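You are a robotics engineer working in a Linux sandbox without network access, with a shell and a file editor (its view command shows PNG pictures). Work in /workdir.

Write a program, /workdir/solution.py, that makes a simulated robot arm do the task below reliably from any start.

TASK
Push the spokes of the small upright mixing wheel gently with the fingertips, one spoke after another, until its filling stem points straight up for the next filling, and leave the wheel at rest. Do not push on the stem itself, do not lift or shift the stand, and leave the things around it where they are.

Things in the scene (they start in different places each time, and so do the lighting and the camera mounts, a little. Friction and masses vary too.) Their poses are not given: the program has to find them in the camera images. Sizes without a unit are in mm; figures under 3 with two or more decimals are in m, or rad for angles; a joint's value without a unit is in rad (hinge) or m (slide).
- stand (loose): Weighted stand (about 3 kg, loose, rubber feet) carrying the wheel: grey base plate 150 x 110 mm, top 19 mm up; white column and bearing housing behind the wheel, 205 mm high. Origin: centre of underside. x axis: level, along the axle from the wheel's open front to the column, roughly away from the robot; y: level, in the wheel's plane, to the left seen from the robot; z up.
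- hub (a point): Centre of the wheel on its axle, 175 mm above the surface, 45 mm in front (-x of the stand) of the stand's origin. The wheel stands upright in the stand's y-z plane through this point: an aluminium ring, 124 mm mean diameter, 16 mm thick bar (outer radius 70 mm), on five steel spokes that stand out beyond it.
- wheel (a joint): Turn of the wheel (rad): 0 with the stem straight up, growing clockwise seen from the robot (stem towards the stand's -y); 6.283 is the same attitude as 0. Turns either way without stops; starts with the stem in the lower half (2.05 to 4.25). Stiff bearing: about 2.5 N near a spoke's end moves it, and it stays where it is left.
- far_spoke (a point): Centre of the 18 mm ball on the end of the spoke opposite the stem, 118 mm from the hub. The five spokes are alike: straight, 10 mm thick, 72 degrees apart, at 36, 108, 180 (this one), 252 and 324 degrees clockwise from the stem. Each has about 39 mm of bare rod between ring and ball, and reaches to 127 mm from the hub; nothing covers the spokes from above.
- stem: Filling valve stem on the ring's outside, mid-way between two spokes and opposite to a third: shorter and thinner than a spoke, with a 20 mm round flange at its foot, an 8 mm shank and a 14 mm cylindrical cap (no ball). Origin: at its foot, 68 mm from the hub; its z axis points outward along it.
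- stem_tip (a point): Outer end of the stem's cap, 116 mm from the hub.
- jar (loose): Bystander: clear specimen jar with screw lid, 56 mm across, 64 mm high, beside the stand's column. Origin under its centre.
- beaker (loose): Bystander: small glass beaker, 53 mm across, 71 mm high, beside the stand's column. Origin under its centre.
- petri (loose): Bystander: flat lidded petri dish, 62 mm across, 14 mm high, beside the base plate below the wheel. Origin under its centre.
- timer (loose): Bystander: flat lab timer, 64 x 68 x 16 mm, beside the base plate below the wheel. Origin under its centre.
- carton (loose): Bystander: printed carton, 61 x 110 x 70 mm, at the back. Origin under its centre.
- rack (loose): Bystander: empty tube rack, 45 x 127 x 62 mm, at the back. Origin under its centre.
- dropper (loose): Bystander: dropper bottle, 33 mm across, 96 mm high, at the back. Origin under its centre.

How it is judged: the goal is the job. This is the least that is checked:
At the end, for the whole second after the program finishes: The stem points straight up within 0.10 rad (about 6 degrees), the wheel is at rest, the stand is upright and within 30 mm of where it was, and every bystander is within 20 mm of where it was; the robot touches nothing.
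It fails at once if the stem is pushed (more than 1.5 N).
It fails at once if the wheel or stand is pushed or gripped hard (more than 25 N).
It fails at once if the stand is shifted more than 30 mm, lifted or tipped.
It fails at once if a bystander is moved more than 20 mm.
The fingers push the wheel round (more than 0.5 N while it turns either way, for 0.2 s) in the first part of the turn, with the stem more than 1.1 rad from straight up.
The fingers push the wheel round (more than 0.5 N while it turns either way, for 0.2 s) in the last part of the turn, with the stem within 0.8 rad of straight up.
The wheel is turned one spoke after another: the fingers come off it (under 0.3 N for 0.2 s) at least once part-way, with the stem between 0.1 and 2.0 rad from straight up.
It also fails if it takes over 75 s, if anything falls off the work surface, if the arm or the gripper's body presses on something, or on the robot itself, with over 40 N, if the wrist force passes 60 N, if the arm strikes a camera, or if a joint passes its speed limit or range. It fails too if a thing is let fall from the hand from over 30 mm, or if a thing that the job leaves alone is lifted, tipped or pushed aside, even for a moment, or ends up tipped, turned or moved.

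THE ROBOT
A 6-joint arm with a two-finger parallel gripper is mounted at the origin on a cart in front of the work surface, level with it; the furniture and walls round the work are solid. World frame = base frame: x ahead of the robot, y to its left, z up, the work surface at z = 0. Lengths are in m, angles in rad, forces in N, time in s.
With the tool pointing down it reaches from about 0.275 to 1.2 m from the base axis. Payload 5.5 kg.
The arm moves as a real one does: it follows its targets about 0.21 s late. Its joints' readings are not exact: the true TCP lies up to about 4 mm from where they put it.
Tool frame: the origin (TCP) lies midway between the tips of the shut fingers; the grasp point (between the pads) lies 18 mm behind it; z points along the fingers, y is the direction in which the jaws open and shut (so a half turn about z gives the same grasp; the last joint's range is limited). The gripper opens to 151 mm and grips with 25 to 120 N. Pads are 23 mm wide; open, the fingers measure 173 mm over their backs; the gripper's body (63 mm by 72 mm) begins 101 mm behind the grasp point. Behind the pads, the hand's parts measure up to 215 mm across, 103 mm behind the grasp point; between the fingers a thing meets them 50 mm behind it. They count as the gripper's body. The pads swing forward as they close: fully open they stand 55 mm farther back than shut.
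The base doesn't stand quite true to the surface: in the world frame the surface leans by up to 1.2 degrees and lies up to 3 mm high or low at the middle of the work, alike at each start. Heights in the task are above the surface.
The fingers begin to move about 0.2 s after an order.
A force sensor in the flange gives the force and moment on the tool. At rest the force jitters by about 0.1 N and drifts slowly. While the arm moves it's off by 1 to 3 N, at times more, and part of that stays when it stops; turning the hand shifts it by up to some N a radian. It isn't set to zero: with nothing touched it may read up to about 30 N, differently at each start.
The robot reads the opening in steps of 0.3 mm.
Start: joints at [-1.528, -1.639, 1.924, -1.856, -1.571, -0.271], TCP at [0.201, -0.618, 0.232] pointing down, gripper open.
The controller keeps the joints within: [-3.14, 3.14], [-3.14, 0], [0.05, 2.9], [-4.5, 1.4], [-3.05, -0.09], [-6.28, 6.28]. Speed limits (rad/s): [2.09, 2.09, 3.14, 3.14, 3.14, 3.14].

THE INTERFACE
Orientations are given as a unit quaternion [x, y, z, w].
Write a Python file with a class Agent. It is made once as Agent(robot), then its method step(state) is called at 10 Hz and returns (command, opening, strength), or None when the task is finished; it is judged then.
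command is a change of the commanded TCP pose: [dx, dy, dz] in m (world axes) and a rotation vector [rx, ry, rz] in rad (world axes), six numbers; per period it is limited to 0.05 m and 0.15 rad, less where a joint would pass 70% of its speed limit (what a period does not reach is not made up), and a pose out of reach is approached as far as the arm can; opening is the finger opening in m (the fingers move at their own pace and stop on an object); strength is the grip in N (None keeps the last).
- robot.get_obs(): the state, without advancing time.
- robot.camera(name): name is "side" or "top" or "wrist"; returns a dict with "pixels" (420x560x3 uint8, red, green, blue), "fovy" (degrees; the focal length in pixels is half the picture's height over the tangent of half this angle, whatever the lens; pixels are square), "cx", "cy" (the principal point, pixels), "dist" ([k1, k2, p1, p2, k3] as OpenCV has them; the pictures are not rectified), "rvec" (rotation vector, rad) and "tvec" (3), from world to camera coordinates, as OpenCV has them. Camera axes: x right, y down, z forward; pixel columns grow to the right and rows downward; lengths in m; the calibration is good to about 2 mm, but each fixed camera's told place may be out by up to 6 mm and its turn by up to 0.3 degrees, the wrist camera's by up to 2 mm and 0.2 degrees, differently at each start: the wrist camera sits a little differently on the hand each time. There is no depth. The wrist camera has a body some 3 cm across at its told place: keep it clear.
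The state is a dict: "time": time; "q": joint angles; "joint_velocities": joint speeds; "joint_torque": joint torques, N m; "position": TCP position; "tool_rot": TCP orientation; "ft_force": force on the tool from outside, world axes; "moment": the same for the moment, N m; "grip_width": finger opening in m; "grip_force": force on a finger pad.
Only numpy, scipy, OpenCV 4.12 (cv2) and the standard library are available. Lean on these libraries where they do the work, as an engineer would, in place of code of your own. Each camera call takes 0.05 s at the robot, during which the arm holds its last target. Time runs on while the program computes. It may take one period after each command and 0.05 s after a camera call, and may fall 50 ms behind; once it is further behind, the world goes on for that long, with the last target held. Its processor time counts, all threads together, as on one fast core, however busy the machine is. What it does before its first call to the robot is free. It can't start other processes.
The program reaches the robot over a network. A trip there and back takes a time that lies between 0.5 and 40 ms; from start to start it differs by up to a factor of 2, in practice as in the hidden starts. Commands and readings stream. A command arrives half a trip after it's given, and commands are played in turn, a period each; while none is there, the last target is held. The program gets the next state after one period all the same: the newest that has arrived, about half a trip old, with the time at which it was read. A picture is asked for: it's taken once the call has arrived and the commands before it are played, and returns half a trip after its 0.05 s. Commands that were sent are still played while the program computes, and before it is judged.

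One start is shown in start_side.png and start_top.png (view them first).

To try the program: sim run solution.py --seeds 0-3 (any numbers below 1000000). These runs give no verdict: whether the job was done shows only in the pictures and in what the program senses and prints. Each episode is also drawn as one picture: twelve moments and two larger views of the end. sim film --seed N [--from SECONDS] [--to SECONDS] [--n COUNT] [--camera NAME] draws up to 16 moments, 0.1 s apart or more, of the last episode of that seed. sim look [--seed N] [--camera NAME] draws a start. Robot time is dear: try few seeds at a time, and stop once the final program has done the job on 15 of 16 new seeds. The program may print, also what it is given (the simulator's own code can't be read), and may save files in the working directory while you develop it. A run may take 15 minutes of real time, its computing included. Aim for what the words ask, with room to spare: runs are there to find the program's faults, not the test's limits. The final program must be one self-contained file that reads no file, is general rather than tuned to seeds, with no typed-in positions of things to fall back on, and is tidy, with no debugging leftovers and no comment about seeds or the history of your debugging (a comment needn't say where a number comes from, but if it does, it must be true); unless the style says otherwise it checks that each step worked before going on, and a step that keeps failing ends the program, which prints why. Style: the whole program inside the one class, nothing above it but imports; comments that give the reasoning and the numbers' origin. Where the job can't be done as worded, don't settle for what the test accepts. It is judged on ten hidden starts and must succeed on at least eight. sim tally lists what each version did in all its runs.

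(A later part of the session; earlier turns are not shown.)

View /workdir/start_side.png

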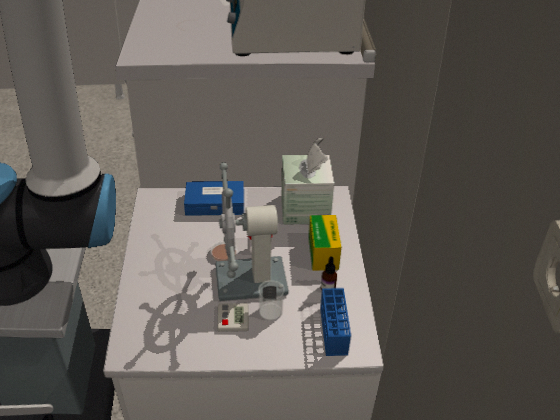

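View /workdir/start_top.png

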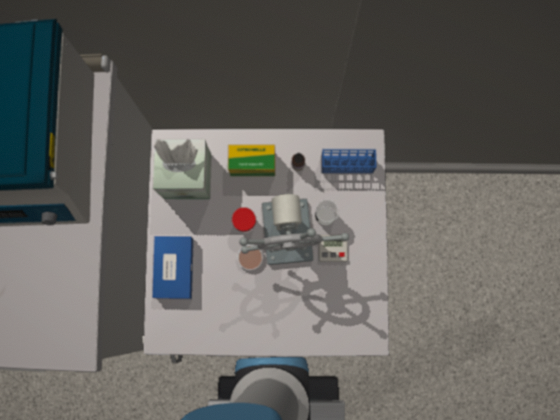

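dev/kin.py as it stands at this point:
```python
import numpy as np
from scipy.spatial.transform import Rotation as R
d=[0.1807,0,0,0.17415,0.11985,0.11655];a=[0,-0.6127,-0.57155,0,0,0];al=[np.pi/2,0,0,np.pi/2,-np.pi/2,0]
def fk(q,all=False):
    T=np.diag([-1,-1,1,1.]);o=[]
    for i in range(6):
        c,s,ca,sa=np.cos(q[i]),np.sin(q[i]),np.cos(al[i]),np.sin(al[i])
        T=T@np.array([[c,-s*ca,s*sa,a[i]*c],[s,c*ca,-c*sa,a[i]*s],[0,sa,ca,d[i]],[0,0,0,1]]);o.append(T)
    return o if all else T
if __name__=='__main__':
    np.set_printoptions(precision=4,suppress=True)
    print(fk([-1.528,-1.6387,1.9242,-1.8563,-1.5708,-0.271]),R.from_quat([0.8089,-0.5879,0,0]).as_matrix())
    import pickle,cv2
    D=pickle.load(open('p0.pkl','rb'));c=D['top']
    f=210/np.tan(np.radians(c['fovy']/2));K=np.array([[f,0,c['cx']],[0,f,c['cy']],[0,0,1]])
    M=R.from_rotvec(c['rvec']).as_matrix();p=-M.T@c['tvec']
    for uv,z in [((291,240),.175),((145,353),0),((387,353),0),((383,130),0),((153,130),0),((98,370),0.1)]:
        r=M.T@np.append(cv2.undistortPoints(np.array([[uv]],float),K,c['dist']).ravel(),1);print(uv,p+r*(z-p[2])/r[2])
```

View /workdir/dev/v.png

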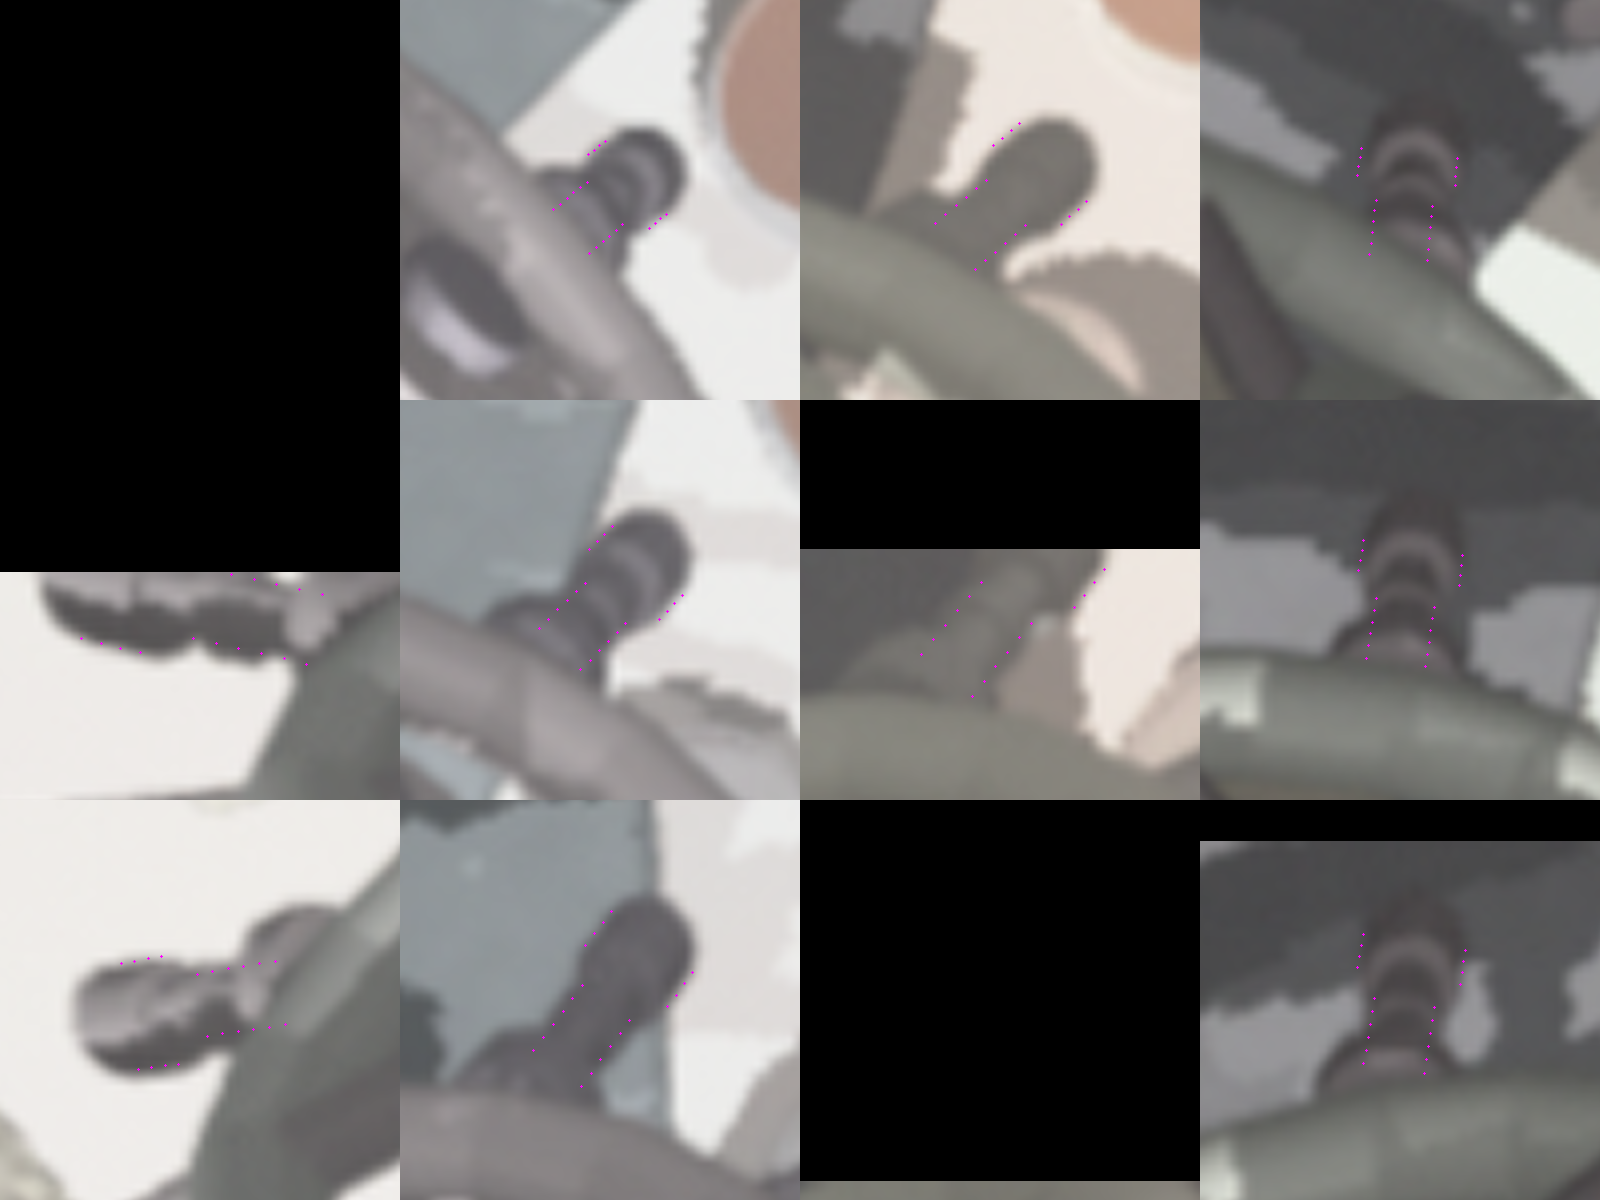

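```bash
cd /workdir; cat > solution.py <<'E'
import cv2
import numpy as np
from scipy.optimize import differential_evolution
from scipy.spatial.transform import Rotation


class Agent:
    """Turns the mixing wheel, spoke by spoke, until its stem points straight up.

    The fixed cameras find the stand, but see the wheel edge-on, so the wheel's angle is
    read with the wrist camera, by laying the outline of a model over the picture's edges.
    The shut fingertips then go down behind a spoke's ball and carry it along its circle.
    After each stroke the wheel is measured again and the next one is planned from that.

    A wheel pose is [hub x, hub y, hub z, stand's yaw, wheel's turn]. Angles in the wheel's
    plane count clockwise from straight up, as seen from the robot. Units: m, rad, s, N.
    """

    # From the task's description.
    PERIOD = 0.1
    HUB_HEIGHT = 0.175
    BALL_ORBIT = 0.118
    BALL_RADIUS = 0.009
    SPACING = 2 * np.pi / 5
    START_SPREAD = 1.11     # the stem starts within this of straight down

    # Pushing. The ball is the longest lever, so pushing there takes the least force.
    FINGER_HALF = 0.011     # half the shut fingertips: (173 - 151) / 2 mm
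    DEPTH = 0.016           # the tips reach this far past the ball's centre
    SIDE_ROOM = 0.010       # beside the ball on the way down: 4 mm of TCP error, and vision's
    LIFT = 0.055            # puts the tips some 30 mm outside the spokes' ends
    LEAN = 0.3              # a finger aslant to the wheel's plane can hardly miss the spoke
    # The hand rolls with the spoke, so that the ball does not rub on it. A tall counter
    # stands to the left, so the roll that way is small and strokes are centred to the right.
    ROLL_RANGE = (-0.25, 0.75)
    STROKE_CENTRE = 0.29
    STROKE_SLACK = 0.12     # how far a stroke may begin or end outside its 72 degrees
    PUSH_RATE = 0.4         # mean rad/s: under 50 mm/s at the ball
    FORCE_LIMIT = 12.0      # above 2.5 N of push plus 3 N of sensor error, half the 25 N allowed
    TOLERANCE = 0.035       # about a third of the 0.10 rad allowed

    # Looking.
    LOOK_RANGE = 0.40       # keeps the tips about 45 mm above the wheel
    LOOK_OFF_AXIS = 0.25    # the shut fingers fill the picture's lower half: aim into the upper
    LOOK_SWING = 0.35       # two views, this far to either side, give the depth
    # Least edge scores to be believed; true fits score about twice these or more.
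    STAND_SEEN = 0.25
    WHEEL_SEEN = 0.33
    STEM_SEEN = 0.2

    TRIES = 3
    LAST_STROKE_BY = 62.0   # a stroke and its check take up to 11 s of the 75 s allowed

    class Failure(Exception):
        """A step that cannot be made to work."""

    def __init__(self, robot):
        self.robot = robot
        self.stand_model, self.wheel_model, self.stem_model = self.build_models()
        self.state = None
        self.position = self.rotation = None    # the commanded TCP pose
        self.mount = None                       # the wrist camera's pose in the tool frame
        self.pose = None
        self.stem_votes = np.zeros(5)           # per gap, clockwise from the supposed stem
        self.stem_in_sight = False
        self.program = self.run()

    def step(self, state):
        self.state = state
        try:
            command = next(self.program, None)
        except self.Failure as reason:
            print(f"Stopped: {reason}")
            return None
        return None if command is None else (command, 0.0, 25.0)

    # ------------------------------------------------------------------ the job

    def run(self):
        """The whole job, as a generator of one command per period."""
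        self.position = np.array(self.state["position"])
        self.rotation = Rotation.from_quat(self.state["tool_rot"])
        self.read_mount()
        self.find_stand()
        yield from self.find_wheel()
        first_place = self.pose[:2].copy()
        setbacks = 0
        while True:
            error = self.wrap(self.pose[4])
            print(f"{self.state['time']:.1f} s: stem at {error:+.3f} rad")
            if abs(error) < self.TOLERANCE:
                break
            if self.state["time"] > self.LAST_STROKE_BY:
                raise self.Failure("no time is left for another stroke")
            planned, unhindered = yield from self.stroke(-error)
            turned = yield from self.check_wheel(planned)
            if np.linalg.norm(self.pose[:2] - first_place) > 0.015:
                raise self.Failure("the stand is sliding instead of the wheel turning")
            if not unhindered or turned / planned < 0.3:
                setbacks += 1
                if setbacks == self.TRIES:
                    raise self.Failure("the strokes keep being blocked or missing the spoke")
        if not self.stem_in_sight:
            yield from self.check_wheel(0.0, swing=-self.LOOK_SWING)
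            if not self.stem_in_sight or abs(self.wrap(self.pose[4])) > 2 * self.TOLERANCE:
                raise self.Failure("the stem cannot be made out at the top of the wheel")
        print("Done: the stem points up.")

    def stroke(self, wanted):
        """Push one spoke towards a turn of `wanted`; give the turn planned and if it ran freely."""
        way = np.sign(wanted)
        half = self.SPACING / 2
        # The spokes' places along the stroke, from its centre: take the one farthest back.
        spokes = self.pose[4] + half + self.SPACING * np.arange(5)
        places = way * self.wrap(spokes - self.STROKE_CENTRE)
        place = places[places > -half - self.STROKE_SLACK].min()
        finishes = place + abs(wanted) < half + self.STROKE_SLACK
        turn = wanted if finishes else way * (half - place)
        start = self.STROKE_CENTRE + way * place
        room = way * self.SIDE_ROOM / self.BALL_ORBIT
        before, end = start - room, start + turn

        yield from self.travel(*self.finger_pose(before, way, self.LIFT))
        yield from self.settle()
        idle = np.array(self.state["ft_force"])
        free = yield from self.follow(
            lambda u: self.finger_pose(before, way, self.LIFT * (1 - u)), 1.0, idle)
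        if free:
            free = yield from self.follow(
                lambda u: self.finger_pose(before + u * (end - before), way),
                max(1.0, abs(end - before) / self.PUSH_RATE), idle)
        if free:
            yield from self.settle()
        else:
            print("The fingers met too much force; backing off.")

        # Come off the ball sideways first, so that rising does not drag the wheel.
        hand = self.rotation * Rotation.from_euler("y", np.pi - self.LEAN).inv()
        yield from self.shift(hand.apply([0, way * 0.006, 0]), 0.3)
        yield from self.shift(hand.apply([0, 0, self.LIFT]), 0.7)
        return turn, free

    def finger_pose(self, angle, way, lift=0.0):
        """The TCP pose that has the fingers' back against the ball of a spoke at `angle`.

        The jaws' direction lies in the wheel's plane and the wrist camera on the robot's side.
        Even in the stem's gap, 56 mm wide, this leaves over 20 mm between finger and stem.
        """
        stand = Rotation.from_euler("z", self.pose[3])
        hand = stand * Rotation.from_euler("x", np.clip(angle, *self.ROLL_RANGE))
        tool = hand * Rotation.from_euler("y", np.pi - self.LEAN)
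        ball = self.pose[:3] + stand.apply(self.BALL_ORBIT * self.radial(angle))
        beside = hand.apply([0, way * (self.BALL_RADIUS + self.FINGER_HALF), lift])
        return ball + beside + tool.apply([0, 0, self.DEPTH]), tool

    # ------------------------------------------------------------------ finding things

    def read_mount(self):
        turn, shift = self.extrinsics(self.robot.camera("wrist"))
        to_tool = self.rotation.inv()
        self.mount = to_tool.apply(-turn.inv().apply(shift) - self.position), to_tool * turn.inv()

    def find_stand(self):
        """Search the arm's working area in the fixed cameras; good to about 10 mm."""
        guesses = self.grid(np.arange(0.3, 0.8, 0.007), np.arange(-0.25, 0.25, 0.007),
                            [self.HUB_HEIGHT], np.arange(-0.6, 0.61, 0.1), [0])
        for _ in range(self.TRIES):
            views = [self.view("top"), self.view("side")]
            self.pose, score = self.fit(views, self.stand_model, guesses,
                                        [0.01, 0.01, 0.004, 0.1, 0])
            if score > self.STAND_SEEN:
                return
        raise self.Failure("the fixed cameras do not show the stand")

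    def find_wheel(self):
        """Fix the hub, the yaw and the turn from wrist pictures taken from several sides."""
        views = []
        for swing in (-self.LOOK_SWING, self.LOOK_SWING, 0.0):
            views.append((yield from self.look(swing)))
            if len(views) < 2:
                continue
            pose, score = self.fit_wheel(views, 0.02, [-0.07, 0, 0.07])
            if score > self.WHEEL_SEEN:
                # Only gaps in the lower half can hold the stem at the start.
                gaps = pose[4] + self.SPACING * np.arange(5)
                self.stem_votes[np.abs(self.wrap(gaps - np.pi)) > self.START_SPREAD + 0.05] = -1.0
                self.pose = pose
                self.pick_stem(views)
                return
        raise self.Failure("the wrist camera does not show the wheel")

    def check_wheel(self, planned, swing=LOOK_SWING):
        """Measure the wheel after a stroke and give the turn that it really made."""
        previous = self.pose[4]
        self.pose[4] += planned
        for swing in (swing, 0.0, -swing):
            views = [(yield from self.look(swing))]
            pose, score = self.fit_wheel(views, 0.008, [0])
            if score > self.WHEEL_SEEN:
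                self.pose = pose
                self.pick_stem(views)
                return self.wrap(self.pose[4] - previous)
        raise self.Failure("the wrist camera has lost the wheel")

    def fit_wheel(self, views, reach, yaws):
        """Fit ring and spokes near the present pose. They fix the turn only up to 72 degrees."""
        offsets = np.arange(-reach, reach + 0.001, 0.004)
        turns = np.linspace(-0.5, 0.5, 25) * self.SPACING
        guesses = self.pose + self.grid(offsets, offsets, [0], yaws, turns)
        return self.fit(views, self.wheel_model, guesses, [0.006, 0.006, 0.01, 0.06, 0.06])

    def pick_stem(self, views):
        """Settle which of the five gaps holds the stem.

        Against the shadowed base plate it can be faint, so evidence is carried from look to
        look; the old counts half, as the stem gets plainer on its way up. A wrong early
        guess costs only time, since the fingers clear the stem in whichever gap it is.
        """
        gaps = self.pose + np.outer(np.arange(5), [0, 0, 0, 0, self.SPACING])
        scores = self.score(views, self.stem_model, gaps, "sharp")
        votes = self.stem_votes / 2 + scores
        best = votes.argmax()
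        self.pose = gaps[best]
        self.stem_votes = np.roll(votes, -best)
        self.stem_in_sight = scores[best] > self.STEM_SEEN

    def look(self, swing):
        """Take a wrist picture of the wheel from above and in front, `swing` to the right."""
        hub = self.pose[:3]
        # As flat a view as the hub's distance allows with the camera 0.25 m from the base axis.
        tilt = np.clip(np.arcsin((np.hypot(*hub[:2]) - 0.25) / self.LOOK_RANGE), 0.45, 0.66)
        heading = (self.pose[3] + np.arctan2(hub[1], hub[0])) / 2 + swing
        place, turn = self.mount
        sight = turn.apply([0, -np.sin(self.LOOK_OFF_AXIS), np.cos(self.LOOK_OFF_AXIS)])
        lean = tilt - np.arctan2(-sight[0], sight[2])
        tool = Rotation.from_euler("ZY", [heading, np.pi - lean])
        yield from self.travel(hub - tool.apply(place + self.LOOK_RANGE * sight), tool)
        yield from self.settle()
        return self.view("wrist")

    # ------------------------------------------------------------------ outline matching

    def build_models(self):
        """Outline samples of stand, wheel and stem, in the hub's frame with the stem up.

        A row [point, tangent, r] stands for the edge of a round bar through that point, to the
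        side given by the sign of its radius r; r = 0 is a sharp edge.
        """
        def sides(points, tangents, radius):
            points, tangents = np.broadcast_arrays(points, tangents)
            return np.vstack([np.c_[points, tangents, np.full(len(points), r)]
                              for r in sorted({radius, -radius})])

        def bar(a, b, radius, count):
            span = np.subtract(b, a)
            points = a + np.outer((np.arange(count) + 0.5) / count, span)
            return sides(points, span / np.linalg.norm(span), radius)

        def ring(count):
            angles = np.arange(count) * 2 * np.pi / count
            return sides(0.062 * self.radial(angles), self.radial(angles + np.pi / 2), 0.008)

        def rim(height, radius):
            # Only the half that faces the robot: the stem's body hides the rest.
            a = np.linspace(0.5, 1.5, 7) * np.pi
            points = np.c_[radius * np.cos(a), radius * np.sin(a), np.full(7, height)]
            return sides(points, np.c_[-np.sin(a), np.cos(a), np.zeros(7)], 0.0)

        # The plate's top, 19 mm up, about an origin 45 mm behind the hub; the housing's
        # radius is its 205 mm less the hub's height, and its length was read off pictures.
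        corners = np.array([[0.045 + 0.075 * i, 0.055 * j, 0.019 - self.HUB_HEIGHT]
                            for i, j in ((-1, -1), (1, -1), (1, 1), (-1, 1))])
        stand = [bar(corners[i - 1], corners[i], 0.0, 7) for i in range(4)]
        stand += [bar([0.035, 0, 0], [0.09, 0, 0], 0.03, 5), ring(12)]

        wheel = [ring(24)]
        for angle in (np.arange(5) + 0.5) * self.SPACING:
            out = self.radial(angle)
            around_ball = self.radial(angle + np.array([0, 0.6, -0.6, np.pi / 2]))
            wheel += [bar(0.025 * out, 0.050 * out, 0.005, 2),
                      bar(0.074 * out, 0.108 * out, 0.005, 5),
                      sides(self.BALL_ORBIT * out, around_ball, self.BALL_RADIUS)]

        # Shank, cap and the cap's two rims; where the cap begins was read off pictures.
        stem = [bar([0, 0, 0.086], [0, 0, 0.100], 0.0045, 4),
                bar([0, 0, 0.103], [0, 0, 0.116], 0.007, 5),
                rim(0.103, 0.007), rim(0.116, 0.007)]
        return [np.vstack(parts).astype(np.float32) for parts in (stand, wheel, stem)]

    def view(self, name):
        """A rectified picture's edges, with its calibration.

        Edges are stored as vectors at twice their angle, so light-on-dark and dark-on-light
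        count alike, and are scaled by the local contrast, so that shadowed ones count too.
        """
        shot = self.robot.camera(name)
        focal = shot["pixels"].shape[0] / 2 / np.tan(np.radians(shot["fovy"]) / 2)
        matrix = np.array([[focal, 0, shot["cx"]], [0, focal, shot["cy"]], [0, 0, 1]])
        image = cv2.undistort(shot["pixels"], matrix, np.asarray(shot["dist"], float))
        image = cv2.GaussianBlur(np.sqrt(image.astype(np.float32) / 255), (0, 0), 0.6)
        gx = cv2.Scharr(image, -1, 1, 0, scale=1 / 32)
        gy = cv2.Scharr(image, -1, 0, 1, scale=1 / 32)
        xx, xy, yy = (gx * gx).mean(2), (gx * gy).mean(2), (gy * gy).mean(2)
        strength = np.sqrt(xx + yy) + 1e-6
        contrast = cv2.GaussianBlur(strength, (0, 0), 1.5) + 0.006     # floor: pixel noise
        edges = np.dstack([xx - yy, 2 * xy]) / (strength * contrast)[..., None]
        turn, shift = self.extrinsics(shot)
        return {"matrix": matrix.astype(np.float32), "turn": turn, "shift": shift,
                "sharp": cv2.GaussianBlur(edges, (0, 0), 0.6),
                "soft": cv2.GaussianBlur(edges, (0, 0), 1.6)}

    @staticmethod
    def outline(view, model, poses):
        """Pixel columns, rows and unit normals of the model's outline, a row per pose."""
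        turns = (view["turn"] * Rotation.from_euler("ZX", poses[:, 3:])).as_matrix()
        turns = turns.transpose(1, 0, 2).astype(np.float32)
        hubs = (view["turn"].apply(poses[:, :3]) + view["shift"]).astype(np.float32)
        x, y, z = turns @ model[:, :3].T + hubs.T[..., None]
        tx, ty, tz = turns @ model[:, 3:6].T
        x, y = x / z, y / z
        nx, ny = ty - y * tz, x * tz - tx
        length = np.hypot(nx, ny) + 1e-9
        nx, ny, radius = nx / length, ny / length, model[:, 6] / z
        (focal, _, cx), (_, _, cy), _ = view["matrix"]
        return focal * (x + radius * nx) + cx, focal * (y + radius * ny) + cy, nx, ny

    def score(self, views, model, poses, edges):
        """How well picture edges run along the outline at each pose: 0 by chance, ~1 at best."""
        total = np.zeros(len(poses))
        for view in views:
            for i in range(0, len(poses), 500):
                column, row, nx, ny = self.outline(view, model, poses[i:i + 500])
                found = cv2.remap(view[edges], column, row, cv2.INTER_LINEAR)
                along = found[..., 0] * (nx * nx - ny * ny) + found[..., 1] * 2 * nx * ny
                total[i:i + 500] += along.mean(1)
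        return total / len(views)

    def fit(self, views, model, guesses, span):
        """The best guess on blurred edges, refined within `span` on sharp ones, and its score."""
        guess = guesses[self.score(views, model, guesses, "soft").argmax()]
        best = differential_evolution(
            lambda u: -self.score(views, model, guess + u.T * span, "sharp"), [(-1, 1)] * 5,
            popsize=10, maxiter=45, tol=0, polish=False, vectorized=True, updating="deferred",
            rng=0)
        return guess + best.x * span, -best.fun

    # ------------------------------------------------------------------ moving

    def follow(self, path, duration, idle_force=None):
        """Run smoothly along path(0..1). Given the idle force, stop with False on a hard touch."""
        for u in np.linspace(0, 1, int(np.ceil(duration / self.PERIOD)) + 1)[1:]:
            if idle_force is not None:
                if np.linalg.norm(self.state["ft_force"] - idle_force) > self.FORCE_LIMIT:
                    return False
            position, rotation = path(u * u * (3 - 2 * u))
            command = np.r_[position - self.position, (rotation * self.rotation.inv()).as_rotvec()]
            self.position, self.rotation = position, rotation
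            yield command
        return True

    def shift(self, offset, duration):
        position, rotation = self.position, self.rotation
        yield from self.follow(lambda u: (position + u * offset, rotation), duration)

    def travel(self, position, rotation):
        """Go to a pose along an arc about the axle, which keeps the tips outside the spokes."""
        hub, stand = self.pose[:3], Rotation.from_euler("z", self.pose[3])

        def cylindrical(point):
            x, y, z = stand.inv().apply(point - hub)
            return np.array([x, np.hypot(y, z), np.arctan2(-y, z)])

        start, end = cylindrical(self.position), cylindrical(position)
        attitude, turn = self.rotation, (rotation * self.rotation.inv()).as_rotvec()

        def path(u):
            axial, radius, angle = start + u * (end - start)
            point = hub + stand.apply([axial, 0, 0] + radius * self.radial(angle))
            return point, Rotation.from_rotvec(u * turn) * attitude

        # Mean speeds that keep every joint well below the controller's 70% cap.
        distance = np.linalg.norm(position - self.position)
        yield from self.follow(path, max(0.8, distance / 0.2, np.linalg.norm(turn) / 0.65))

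    def settle(self):
        """Wait until the arm, 0.21 s behind its target, has arrived."""
        for _ in range(15):
            yield np.zeros(6)
            miss = self.position - self.state["position"]
            if np.abs(self.state["joint_velocities"]).max() < 0.02:
                if np.linalg.norm(miss) < 0.002:
                    return
        raise self.Failure("the arm does not reach the pose it was sent to")

    # ------------------------------------------------------------------ small geometry

    @staticmethod
    def extrinsics(shot):
        return Rotation.from_rotvec(np.ravel(shot["rvec"])), np.ravel(shot["tvec"])

    @staticmethod
    def radial(angle):
        """Unit vectors in the wheel's plane, in the stand's frame."""
        return np.stack([np.zeros_like(angle), -np.sin(angle), np.cos(angle)], axis=-1)

    @staticmethod
    def wrap(angle):
        return (angle + np.pi) % (2 * np.pi) - np.pi

    @staticmethod
    def grid(*axes):
        return np.stack(np.meshgrid(*axes), axis=-1).reshape(-1, len(axes))
E
cd dev; cat > t1.py <<'E'
import sys;sys.path.insert(0,'..')
from solution import *
import pickle
np.set_printoptions(precision=3,suppress=True,linewidth=200)
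class Rb:
    def camera(s,n): return s.D[n]
r=Rb()
for k in range(1,6):
    r.D=pickle.load(open(f's{k}.pkl','rb'));a=Agent(r);a.find_stand()
    V=[a.view(n) for n in('w0','w2')]
    p,s=a.fit_wheel(V,.02,[-.07,0,.07]);g=p+np.outer(np.arange(5),[0,0,0,0,a.SPACING])
    print(k,a.pose,p,s,g[:,4]%6.283,a.score(V,a.stem_model,g,'sharp'))
E
python3 t1.py
cat > k3.py <<'E'
# offline dry run of the motion against UR10e kinematics, with perfect perception
import sys;sys.path.insert(0,'..')
from solution import *
from kin import fk,R
import itertools,io,contextlib
np.set_printoptions(precision=2,suppress=True,linewidth=220)
Z=R.from_euler('z',-np.pi/2).as_matrix()
def tcp(q):
    T=fk(q);return T[:3,3]+0.2825*T[:3,2],T[:3,:3]@Z
def ik(q,p,r):
    for _ in range(4):
        F=[np.eye(4)]+fk(q,True);pp,rr=tcp(q)
        J=np.array([np.r_[np.cross(f[:3,2],pp-f[:3,3]),f[:3,2]] for f in F[:6]]).T
        q=q+np.linalg.solve(J,np.r_[p-pp,R.from_matrix(r.as_matrix()@rr.T).as_rotvec()])
    return q
class A(Agent):
    def read_mount(s): s.mount=np.array([.098,0,-.2225]),R.from_matrix([[0,-.9346,-.3557],[1,0,0],[0,-.3557,.9346]])
    def find_stand(s): s.pose=s.true.copy()
    def view(s,n): return 0
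    def fit_wheel(s,*a): return s.pose.copy(),1
    def pick_stem(s,v): s.stem_in_sight=True
for x,y,yaw,th in itertools.product([.43,.58],[-.09,.05],[-.35,.35],[3.13,3.16]):
    a=A(None);a.true=np.array([x,y,.172,yaw,th]);q=np.array([-1.528,-1.6387,1.9242,-1.8563,-1.5708,-0.271]);t=0;Q=[q];W=[];C=[]
    with contextlib.redirect_stdout(io.StringIO()):
      while 1:
        p,r=tcp(q);c=a.step(dict(time=t,position=p,tool_rot=R.from_matrix(r).as_quat(),ft_force=np.zeros(3),joint_velocities=(Q[-1]-Q[max(-5,-len(Q))])))
        if c is None:break
        q=ik(q,a.position,a.rotation);Q.append(q);t+=.1;F=fk(q,True);W.append(F[4][:3,3]);C.append(np.linalg.norm(c[0].reshape(2,3),axis=1))
    Q=np.array(Q);W=np.array(W)
    print(a.true,'t %.0f'%t,'v',(abs(np.diff(Q,axis=0))*10/[2.09,2.09,3.14,3.14,3.14,3.14]).max().round(2),Q.min(0),Q.max(0),'rmin %.3f'%np.hypot(*W[:,:2].T).min(),W[W[:,1].argmax()],np.max(C,0))
E
python3 k3.py
```

```text
1 [0.499 0.012 0.178 0.236 0.   ] [ 0.496  0.018  0.172  0.27  -0.056] 0.6421606242656708 [6.227 1.201 2.457 3.714 4.971] [-0.078 -0.    -0.008  0.444  0.024]
2 [ 0.481 -0.034  0.178 -0.26   0.   ] [ 0.476 -0.035  0.173 -0.241  0.314] 0.5070025771856308 [0.314 1.571 2.827 4.084 5.341] [-0.081  0.032  0.192  0.017 -0.056]
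3 [ 0.466 -0.059  0.171  0.061  0.   ] [ 0.46  -0.057  0.171  0.045 -0.449] 0.4813239574432373 [5.834 0.807 2.064 3.32  4.577] [-0.021  0.089  0.356  0.     0.006]
4 [ 0.529 -0.009  0.171 -0.249  0.   ] [ 0.53  -0.011  0.17  -0.25  -0.158] 0.6319094002246857 [6.125 1.098 2.355 3.612 4.868] [-0.051  0.076 -0.03   0.813 -0.095]
5 [ 0.518  0.022  0.177 -0.126  0.   ] [ 0.517  0.021  0.17  -0.133 -0.484] 0.6470896899700165 [5.799 0.772 2.029 3.286 4.542] [-0.119 -0.009 -0.076  0.236  0.024]
[ 0.43 -0.09  0.17 -0.35  3.13] t 34 v 0.66 [-1.54 -2.42  1.83 -2.   -1.82 -0.27] [-0.33 -1.64  2.33 -1.23 -1.    3.16] rmin 0.277 [0.36 0.06 0.7 ] [0.03 0.1 ]
[ 0.43 -0.09  0.17 -0.35  3.16] t 29 v 0.84 [-1.53 -2.42  1.83 -2.02 -1.86 -0.27] [-0.17 -1.64  2.32 -1.15 -0.98  3.24] rmin 0.277 [0.38 0.11 0.68] [0.03 0.1 ]
[ 0.43 -0.09  0.17  0.35  3.13] t 33 v 0.48 [-1.53 -2.43  1.85 -1.91 -1.57 -0.27] [-0.72 -1.52  2.39 -1.18 -1.17  2.61] rmin 0.271 [ 0.28 -0.02  0.7 ] [0.03 0.1 ]
[ 0.43 -0.09  0.17  0.35  3.16] t 28 v 0.48 [-1.53 -2.46  1.86 -1.91 -1.57 -0.27] [-0.59 -1.6   2.43 -1.12 -1.17  2.61] rmin 0.266 [0.26 0.03 0.68] [0.03 0.1 ]
[ 0.43  0.05  0.17 -0.35  3.13] t 35 v 0.6 [-1.53 -2.47  1.78 -1.93 -1.91 -0.27] [ 0.07 -1.64  2.43 -1.08 -0.98  3.49] rmin 0.271 [0.36 0.2  0.7 ] [0.04 0.1 ]
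[ 0.43  0.05  0.17 -0.35  3.16] t 30 v 0.66 [-1.53 -2.46  1.78 -1.95 -1.93 -0.27] [ 0.19 -1.64  2.4  -1.   -0.95  3.62] rmin 0.271 [0.38 0.25 0.68] [0.04 0.1 ]
[0.43 0.05 0.17 0.35 3.13] t 34 v 0.53 [-1.53 -2.46  1.85 -1.99 -1.62 -0.27] [-0.19 -1.64  2.38 -1.2  -1.09  2.86] rmin 0.247 [0.28 0.12 0.7 ] [0.03 0.1 ]
[0.43 0.05 0.17 0.35 3.16] t 28 v 0.7 [-1.53 -2.46  1.85 -2.02 -1.69 -0.27] [-0.01 -1.64  2.4  -1.15 -1.08  2.86] rmin 0.247 [0.26 0.17 0.68] [0.03 0.1 ]
[ 0.58 -0.09  0.17 -0.35  3.13] t 35 v 0.55 [-1.53 -2.29  1.79 -2.21 -1.84 -0.27] [-0.23 -1.64  2.3  -1.37 -0.84  3.37] rmin 0.321 [0.51 0.06 0.7 ] [0.03 0.1 ]
[ 0.58 -0.09  0.17 -0.35  3.16] t 30 v 0.59 [-1.53 -2.29  1.79 -2.21 -1.87 -0.27] [-0.12 -1.64  2.3  -1.37 -0.83  3.37] rmin 0.321 [0.53 0.11 0.68] [0.03 0.1 ]
[ 0.58 -0.09  0.17  0.35  3.13] t 34 v 0.49 [-1.53 -2.31  1.66 -2.19 -1.57 -0.27] [-0.45 -1.35  2.3  -1.23 -1.03  2.82] rmin 0.319 [ 0.43 -0.02  0.7 ] [0.03 0.1 ]
[ 0.58 -0.09  0.17  0.35  3.16] t 28 v 0.57 [-1.53 -2.31  1.68 -2.21 -1.57 -0.27] [-0.35 -1.42  2.3  -1.19 -1.03  2.82] rmin 0.319 [0.41 0.03 0.68] [0.03 0.1 ]
[ 0.58  0.05  0.17 -0.35  3.13] t 36 v 0.63 [-1.53 -2.3   1.75 -2.21 -1.91 -0.27] [ 0.05 -1.64  2.38 -1.25 -0.8   3.54] rmin 0.301 [0.51 0.2  0.7 ] [0.04 0.1 ]
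[ 0.58  0.05  0.17 -0.35  3.16] t 30 v 0.63 [-1.53 -2.3   1.75 -2.21 -1.93 -0.27] [ 0.14 -1.64  2.36 -1.25 -0.79  3.56] rmin 0.301 [0.53 0.25 0.68] [0.04 0.1 ]
[0.58 0.05 0.17 0.35 3.13] t 34 v 0.55 [-1.53 -2.39  1.83 -2.2  -1.65 -0.27] [-0.12 -1.48  2.3  -1.29 -0.98  3.01] rmin 0.283 [0.43 0.12 0.7 ] [0.03 0.1 ]
[0.58 0.05 0.17 0.35 3.16] t 29 v 0.67 [-1.53 -2.39  1.84 -2.22 -1.69 -0.27] [-0.   -1.55  2.3  -1.28 -0.97  3.01] rmin 0.283 [0.41 0.17 0.68] [0.03 0.1 ]
```

```bash
cd /workdir; sed -i 's|max(0.8, distance / 0.2, np.linalg.norm(turn) / 0.65))|max(1.0, distance / 0.14, np.linalg.norm(turn) / 0.45))|' solution.py
(cd dev; python3 k3.py | cut -c1-45)
cat > dev/tail.py <<'E'

Base=Agent
import pickle
class Agent(Base):
    def __init__(s,robot):
        np.set_printoptions(precision=3,suppress=True,linewidth=200)
        s.shots=[];s.log=[];s.fits=[]
        class Rb:
            def camera(_,n):
                c=robot.camera(n);s.shots.append((n,c));return c
        super().__init__(Rb())
    def fit(s,*a):
        p,q=super().fit(*a);print('   fit',p,round(q,2));return p,q
    def pick_stem(s,v):
        super().pick_stem(v)
        print('   stem',s.score(v,s.stem_model,s.pose+np.outer(np.arange(5),[0,0,0,0,s.SPACING]),'sharp'))
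        s.fits.append((len(s.shots)-1,s.pose.copy()))
    def stroke(s,w):
        r=yield from super().stroke(w);print('   planned %.3f -> %.3f'%(r[0],s.wrap(s.pose[4]+r[0])));return r
    def step(s,st):
        s.log.append(np.r_[st['time'],st['position'],st['ft_force']])
        c=super().step(st)
        if c is None:
            n='/workdir/dev/r_%d.pkl'%int(abs(s.log[0][4])*1e4);print(n)
            pickle.dump((s.shots,s.log,s.fits),open(n,'wb'))
        return c
E
cat solution.py dev/tail.py > dev/dbg.py; sim run dev/dbg.py --seeds 2-3
```

```text
[ 0.43 -0.09  0.17 -0.35  3.13] t 40 v 0.45 [
[ 0.43 -0.09  0.17 -0.35  3.16] t 34 v 0.56 [
[ 0.43 -0.09  0.17  0.35  3.13] t 38 v 0.34 [
[ 0.43 -0.09  0.17  0.35  3.16] t 32 v 0.39 [
[ 0.43  0.05  0.17 -0.35  3.13] t 41 v 0.54 [
[ 0.43  0.05  0.17 -0.35  3.16] t 35 v 0.55 [
[0.43 0.05 0.17 0.35 3.13] t 38 v 0.41 [-1.53
[0.43 0.05 0.17 0.35 3.16] t 32 v 0.56 [-1.53
[ 0.58 -0.09  0.17 -0.35  3.13] t 40 v 0.38 [
[ 0.58 -0.09  0.17 -0.35  3.16] t 34 v 0.43 [
[ 0.58 -0.09  0.17  0.35  3.13] t 38 v 0.37 [
[ 0.58 -0.09  0.17  0.35  3.16] t 32 v 0.46 [
[ 0.58  0.05  0.17 -0.35  3.13] t 42 v 0.44 [
[ 0.58  0.05  0.17 -0.35  3.16] t 35 v 0.44 [
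[0.58 0.05 0.17 0.35 3.13] t 39 v 0.44 [-1.53
[0.58 0.05 0.17 0.35 3.16] t 33 v 0.54 [-1.53
seed 2: ran (37.21 s, 0.46 s of it while the program computed)
  peaks (forces smoothed over 0.04 s; joint_speed as a share of its limit): {'wrist_N': 3.72, 'joint_speed': 0.48}
  printed:
       fit [ 0.482 -0.036  0.178 -0.246  0.   ] 0.46
       fit [ 0.476 -0.035  0.173 -0.248  0.313] 0.65
       stem [ 0.45   0.07  -0.037  0.082 -0.043]
    8.5 s: stem at +2.826 rad
       planned -1.280 -> 1.547
       fit [ 0.477 -0.035  0.17  -0.238  1.558] 0.75
       stem [ 0.404 -0.079  0.002 -0.068  0.252]
    18.3 s: stem at +1.558 rad
       planned -1.268 -> 0.290
       fit [ 0.477 -0.035  0.169 -0.242  0.285] 0.74
       stem [ 0.773 -0.167 -0.1   -0.005 -0.086]
    28.0 s: stem at +0.285 rad
       planned -0.285 -> 0.000
       fit [ 0.475 -0.035  0.172 -0.25   0.016] 0.76
       stem [ 0.607 -0.009 -0.113 -0.001 -0.08 ]
    35.8 s: stem at +0.016 rad
    Done: the stem points up.
    /workdir/dev/r_3446.pkl
seed 3: ran (33.6 s, 0.49 s of it while the program computed)
  peaks (forces smoothed over 0.04 s; joint_speed as a share of its limit): {'wrist_N': 3.57, 'joint_speed': 0.48}
  printed:
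       fit [ 0.466 -0.059  0.171  0.062  0.   ] 0.69
       fit [ 0.46  -0.057  0.17   0.048 -0.446] 0.78
       stem [ 0.66  -0.104 -0.023  0.081 -0.026]
    8.1 s: stem at +2.067 rad
       planned -0.520 -> 1.547
       fit [ 0.459 -0.057  0.17   0.045  1.554] 0.87
       stem [ 0.657 -0.023 -0.113 -0.108  0.386]
    15.2 s: stem at +1.554 rad
       planned -1.264 -> 0.290
       fit [ 0.46  -0.057  0.17   0.047  0.3  ] 0.88
       stem [ 0.932  0.072 -0.033 -0.098 -0.118]
    24.5 s: stem at +0.300 rad
       planned -0.300 -> 0.000
       fit [ 0.459 -0.057  0.17   0.045  0.024] 0.82
       stem [ 0.841  0.05   0.008  0.046 -0.004]
    32.2 s: stem at +0.024 rad
    Done: the stem points up.
    /workdir/dev/r_41094.pkl
seed 2 drawn, picture: /workdir/pics/film_9_2.png
seed 3 drawn, picture: /workdir/pics/film_9_3.png
2 run
```

View /workdir/pics/film_9_2.png

```bash
cd /workdir; sim film --seed 2 --from 20 --to 27 --n 12 --camera wrist; cd dev; python3 -c "
import pickle,numpy as np
np.set_printoptions(precision=3,suppress=True,linewidth=200)
s,l,f=pickle.load(open('r_3446.pkl','rb'));l=np.array(l);l[:,4:]-=l[l[:,0]>20][0,4:]
print(l[(l[:,0]>19.5)&(l[:,0]<35)][::2])"
```

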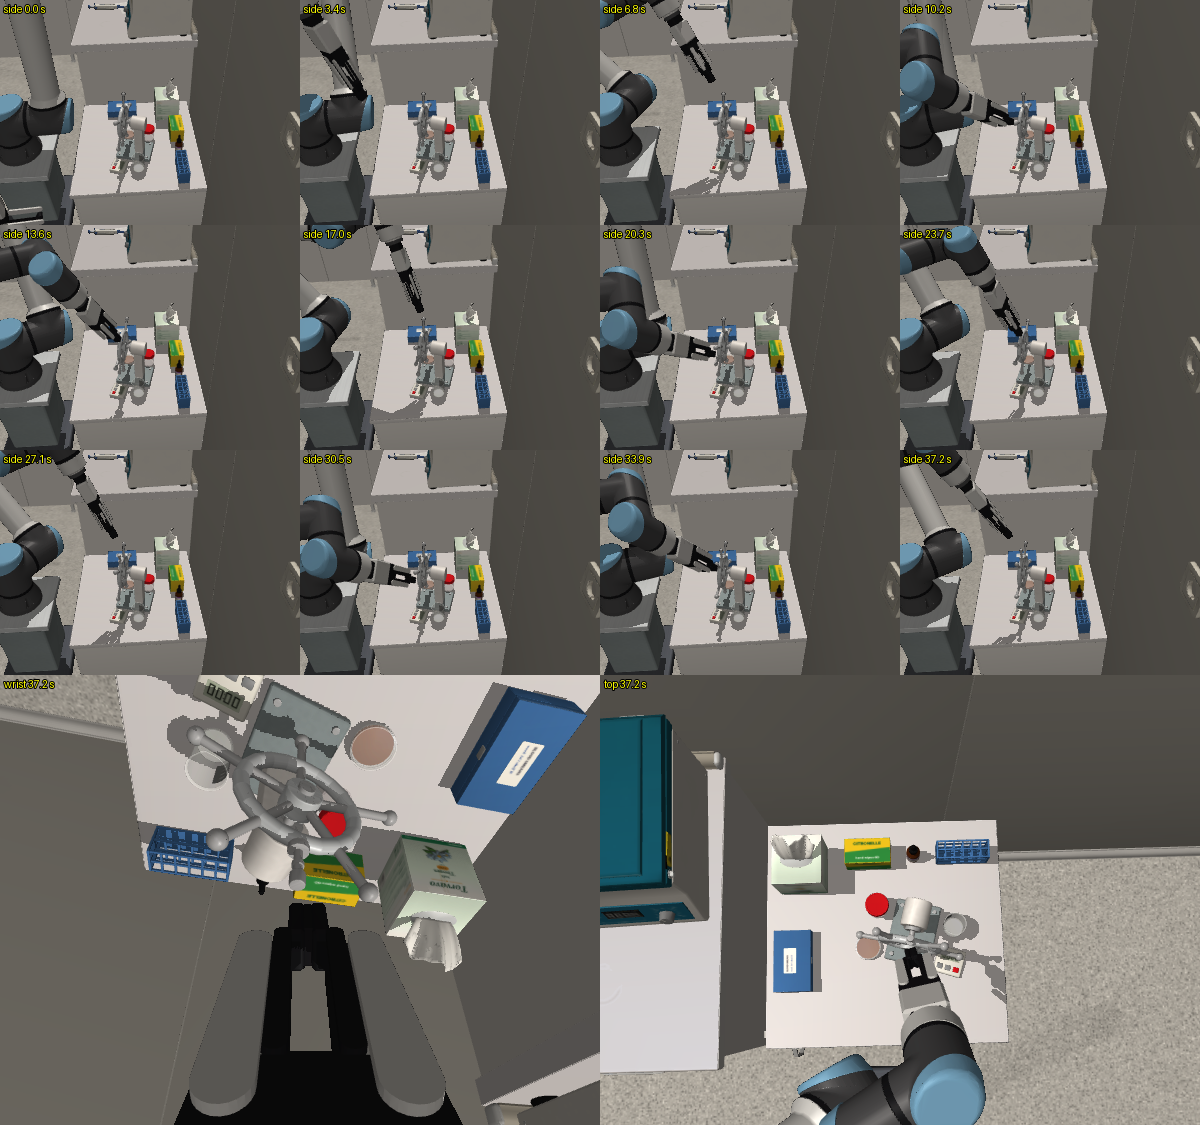

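```text
picture: /workdir/pics/part_0_2.png
[[19.558  0.441 -0.124  0.311  1.133  0.02  -0.512]
 [19.758  0.442 -0.144  0.293  0.376 -0.594  0.458]
 [19.958  0.444 -0.158  0.275  0.254  0.651 -1.387]
 [20.158  0.446 -0.168  0.26   0.43   0.134 -0.258]
 [20.358  0.448 -0.172  0.25   0.142 -0.293 -0.963]
 [20.558  0.448 -0.174  0.248  0.517  0.41  -0.308]
 [20.758  0.448 -0.174  0.247  0.183  0.387  0.176]
 [20.958  0.449 -0.17   0.243  0.713 -0.594  0.226]
 [21.158  0.451 -0.162  0.234 -0.307 -0.288 -0.651]
 [21.358  0.454 -0.151  0.222 -0.127  0.404  0.202]
 [21.558  0.456 -0.143  0.213  0.25   0.18  -0.609]
 [21.758  0.457 -0.138  0.208  0.296  0.049 -0.319]
 [21.958  0.457 -0.137  0.209  0.374 -0.759 -0.425]
 [22.158  0.458 -0.134  0.212 -0.265 -0.204 -0.262]
 [22.358  0.459 -0.13   0.218  0.665 -0.031 -1.312]
 [22.558  0.46  -0.125  0.224 -0.395 -3.748 -1.232]
 [22.758  0.462 -0.118  0.232 -1.174 -4.162 -0.906]
 [22.958  0.463 -0.111  0.24  -1.244 -2.688 -1.464]
 [23.158  0.465 -0.103  0.248  0.462 -3.475  0.847]
 [23.358  0.467 -0.093  0.255  0.75  -2.384  0.94 ]
 [23.558  0.469 -0.083  0.261  1.571 -3.047  0.995]
 [23.758  0.472 -0.072  0.266  1.287 -2.219  1.578]
 [23.958  0.474 -0.061  0.269  0.924 -3.211  1.102]
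 [24.158  0.477 -0.051  0.272  1.634 -2.286  0.702]
 [24.358  0.48  -0.042  0.273  0.547 -2.362  0.435]
 [24.558  0.482 -0.034  0.273  1.173 -2.674  0.569]
 [24.758  0.483 -0.027  0.273 -0.713 -1.637 -0.637]
 [24.958  0.485 -0.023  0.272 -0.724 -1.558  0.336]
 [25.158  0.485 -0.021  0.271 -1.08  -1.63   0.594]
 [25.358  0.485 -0.021  0.271 -0.176  0.016  0.363]
 [25.558  0.484 -0.024  0.272  0.252 -0.19   1.152]
 [25.758  0.484 -0.025  0.277  1.071 -0.413  0.17 ]
 [25.958  0.485 -0.021  0.293  0.259 -0.302  0.671]
 [26.158  0.487 -0.016  0.313 -0.143  0.097  0.401]
 [26.358  0.487 -0.014  0.324  0.635  0.765  0.4  ]
 [26.558  0.484 -0.015  0.327  0.874  0.297  0.264]
 [26.758  0.476 -0.018  0.331  1.104  0.131  0.559]
 [26.958  0.466 -0.023  0.335 -0.088 -0.225 -0.47 ]
 [27.158  0.455 -0.029  0.34   1.408  0.115  0.469]
 [27.358  0.446 -0.034  0.344  0.147  0.266 -0.575]
 [27.558  0.441 -0.037  0.347  0.386 -1.391 -0.214]
 [27.758  0.44  -0.038  0.348  0.915  0.079  0.167]
 [27.958  0.44  -0.038  0.349  1.018 -0.097 -0.015]
 [28.233  0.44  -0.038  0.349  1.07   0.214  0.388]
 [28.433  0.44  -0.044  0.347  1.235  0.64   0.366]
 [28.633  0.44  -0.058  0.344  1.856  0.452  0.257]
 [28.833  0.44  -0.078  0.337  1.042  0.79   0.971]
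 [29.033  0.44  -0.1    0.326  0.578 -0.33   0.18 ]
 [29.233  0.441 -0.123  0.311  0.817 -1.094  2.031]
 [29.433  0.443 -0.142  0.293  1.196 -0.142  0.083]
 [29.633  0.444 -0.157  0.275  0.54  -1.568 -0.054]
 [29.833  0.446 -0.166  0.261 -0.124 -0.431 -1.298]
 [30.033  0.447 -0.171  0.252  0.096 -0.531 -0.747]
 [30.233  0.448 -0.173  0.249  0.018  0.706 -0.181]
 [30.433  0.448 -0.173  0.249  0.046  0.577  0.107]
 [30.633  0.448 -0.171  0.247 -0.521 -0.195  0.18 ]
 [30.833  0.45  -0.165  0.24  -0.331 -0.568  0.07 ]
 [31.033  0.452 -0.156  0.23   0.147 -0.005 -0.571]
 [31.233  0.455 -0.146  0.219  0.551 -0.45  -0.458]
 [31.433  0.456 -0.139  0.211  0.516  0.04  -0.124]
 [31.633  0.457 -0.136  0.211  0.192 -0.12  -0.848]
 [31.833  0.458 -0.131  0.216  0.625 -0.256 -1.301]
 [32.033  0.46  -0.124  0.225 -1.265 -2.913 -1.336]
 [32.233  0.462 -0.117  0.233 -0.433 -2.53  -0.061]
 [32.433  0.463 -0.112  0.239 -0.565 -2.258 -0.21 ]
 [32.633  0.463 -0.111  0.241  0.215 -2.903 -0.349]
 [32.833  0.463 -0.111  0.241  0.443 -2.447 -0.436]
 [33.033  0.463 -0.112  0.24  -0.006  0.277 -0.008]
 [33.233  0.462 -0.115  0.239  0.101  0.209 -0.957]
 [33.433  0.46  -0.122  0.247  0.811  0.885 -0.688]
 [33.633  0.458 -0.133  0.263 -0.349  0.641 -0.53 ]
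 [33.833  0.455 -0.143  0.276 -0.594 -0.12  -0.081]
 [34.033  0.454 -0.145  0.282  0.621 -0.005 -1.343]
 [34.233  0.453 -0.14   0.289  1.34  -1.084 -0.91 ]
 [34.433  0.45  -0.13   0.3    0.449 -0.14  -0.163]
 [34.633  0.448 -0.115  0.313  0.044  0.173 -0.709]
 [34.833  0.445 -0.096  0.325  0.599 -0.597 -0.043]]
```

View /workdir/pics/part_0_2.png

```bash
cd /workdir; python3 - <<'E'
s=open('dev/tail.py').read()
s=s.replace("        if c is None:\n","""        if c is None:
            v=[s.view('side')];d=np.arange(-.012,.013,.003)
            p,q=Base.fit(s,v,np.vstack([s.wheel_model,s.stem_model]),s.pose+s.grid(d,[0],d,[0],np.arange(-.3,.3,.03)),[.004,.004,.004,.02,.05]);print('   side camera: %.3f (score %.2f)'%(s.wrap(p[4]),q))
""")
open('dev/tail.py','w').write(s)
E
cat solution.py dev/tail.py > dev/dbg.py; sim run dev/dbg.py --seeds 4-7
```

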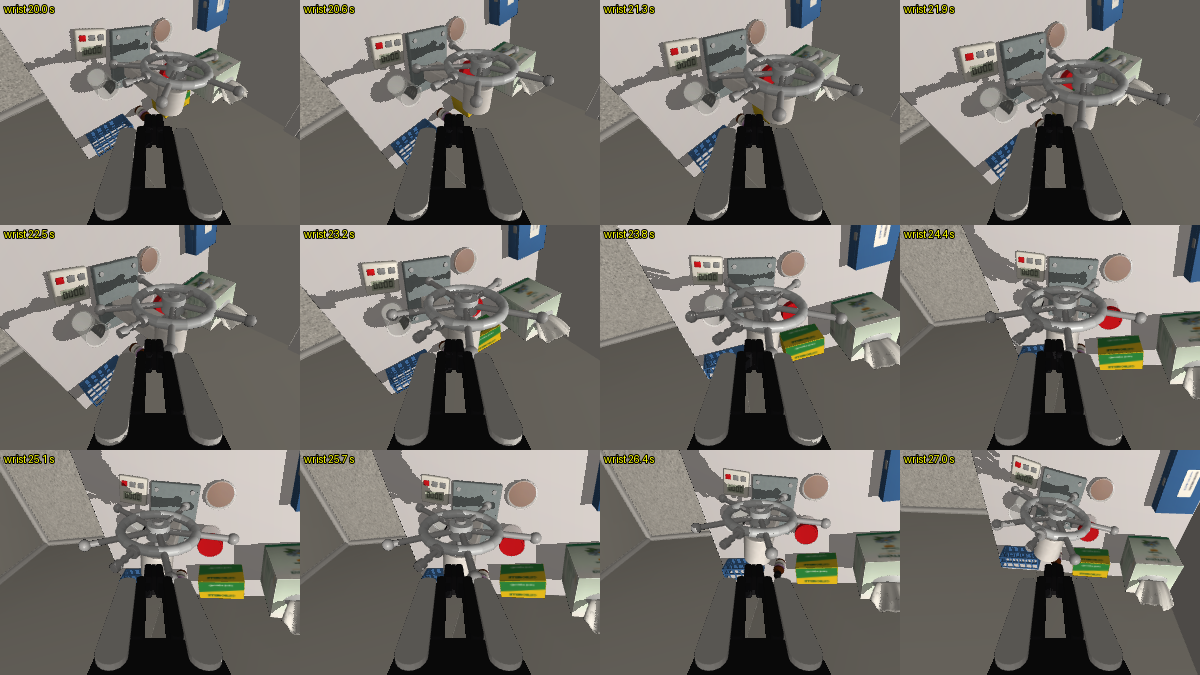

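```text
seed 4: ran (36.88 s, 0.78 s of it while the program computed)
  peaks (forces smoothed over 0.04 s; joint_speed as a share of its limit): {'wrist_N': 3.51, 'joint_speed': 0.49}
  printed:
       fit [ 0.529 -0.009  0.171 -0.249  0.   ] 0.52
       fit [ 0.531 -0.011  0.169 -0.249 -0.159] 0.66
       stem [ 0.83  -0.037 -0.071  0.077 -0.119]
    8.7 s: stem at -2.673 rad
       planned 0.449 -> -2.223
       fit [ 0.532 -0.01   0.167 -0.253  4.078] 0.75
       stem [ 0.925  0.027  0.103  0.141 -0.021]
    16.5 s: stem at -2.205 rad
       planned 1.238 -> -0.967
       fit [ 0.531 -0.01   0.168 -0.253  5.341] 0.76
       stem [ 0.508  0.102  0.098 -0.014  0.003]
    26.4 s: stem at -0.942 rad
       planned 0.942 -> 0.000
       fit [ 0.53  -0.01   0.168 -0.255  6.299] 0.69
       stem [ 0.552  0.041 -0.058 -0.061 -0.112]
    35.4 s: stem at +0.016 rad
    Done: the stem points up.
       side camera: 0.010 (score 0.48)
    /workdir/dev/r_103435.pkl
seed 5: ran (36.87 s, 0.75 s of it while the program computed)
  peaks (forces smoothed over 0.04 s; joint_speed as a share of its limit): {'wrist_N': 3.56, 'joint_speed': 0.55}
  printed:
       fit [ 0.518  0.022  0.177 -0.126  0.   ] 0.6
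       fit [ 0.518  0.02   0.169 -0.138 -0.485] 0.71
       stem [ 0.411  0.093 -0.058 -0.054  0.03 ]
    8.3 s: stem at -2.998 rad
       planned 0.775 -> -2.223
       fit [ 0.518  0.02   0.168 -0.13   4.078] 0.75
       stem [ 0.794 -0.076  0.074 -0.023  0.105]
    16.9 s: stem at -2.205 rad
       planned 1.239 -> -0.967
       fit [ 0.517  0.02   0.168 -0.129  5.342] 0.7
       stem [ 0.535  0.049 -0.036  0.012 -0.122]
    26.4 s: stem at -0.941 rad
       planned 0.941 -> 0.000
       fit [ 0.516  0.02   0.169 -0.135  6.304] 0.8
       stem [ 0.486  0.07  -0.017 -0.168  0.033]
    35.4 s: stem at +0.020 rad
    Done: the stem points up.
       side camera: 0.041 (score 0.47)
    /workdir/dev/r_18880.pkl
seed 6: ran (36.17 s, 0.36 s of it while the program computed)
  peaks (forces smoothed over 0.04 s; joint_speed as a share of its limit): {'wrist_N': 3.45, 'joint_speed': 0.64}
  printed:
       fit [ 0.502 -0.039  0.179 -0.061  0.   ] 0.54
       fit [ 0.496 -0.038  0.172 -0.07  -0.325] 0.68
       stem [ 0.545 -0.061 -0.061  0.034 -0.039]
    8.2 s: stem at -2.839 rad
       planned 0.615 -> -2.223
       fit [ 0.496 -0.038  0.17  -0.075  4.063] 0.69
       stem [ 0.77   0.018 -0.056 -0.096 -0.011]
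    16.3 s: stem at -2.221 rad
       planned 1.254 -> -0.967
       fit [ 0.495 -0.038  0.171 -0.078  5.325] 0.71
       stem [ 0.457 -0.082 -0.129 -0.014 -0.096]
    25.9 s: stem at -0.958 rad
       planned 0.958 -> 0.000
       fit [ 0.496 -0.038  0.17  -0.084  6.285] 0.74
       stem [ 0.508 -0.008 -0.077 -0.035 -0.121]
    34.7 s: stem at +0.002 rad
    Done: the stem points up.
       side camera: 0.010 (score 0.46)
    /workdir/dev/r_44141.pkl
seed 7: ran (36.93 s, 0.73 s of it while the program computed)
  peaks (forces smoothed over 0.04 s; joint_speed as a share of its limit): {'wrist_N': 3.71, 'joint_speed': 0.48}
  printed:
       fit [ 0.504  0.035  0.175 -0.16   0.   ] 0.61
       fit [ 0.504  0.031  0.172 -0.165  0.022] 0.68
       stem [ 0.711 -0.023  0.048 -0.014  0.038]
    8.5 s: stem at +2.535 rad
       planned -0.988 -> 1.547
       fit [ 0.506  0.032  0.169 -0.165  1.564] 0.77
       stem [ 0.679  0.021 -0.1   -0.114  0.101]
    17.7 s: stem at +1.564 rad
       planned -1.274 -> 0.290
       fit [ 0.504  0.031  0.172 -0.17   0.286] 0.76
       stem [ 0.788  0.011 -0.033 -0.112 -0.08 ]
    27.5 s: stem at +0.286 rad
       planned -0.286 -> 0.000
       fit [ 0.503  0.031  0.172 -0.169  0.02 ] 0.71
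       stem [ 0.487  0.061 -0.066 -0.121  0.072]
    35.4 s: stem at +0.020 rad
    Done: the stem points up.
       side camera: 0.035 (score 0.50)
    /workdir/dev/r_24351.pkl
seed 4 drawn, picture: /workdir/pics/film_13_4.png
seed 5 drawn, picture: /workdir/pics/film_13_5.png
seed 6 drawn, picture: /workdir/pics/film_13_6.png
seed 7 drawn, picture: /workdir/pics/film_13_7.png
4 run
```

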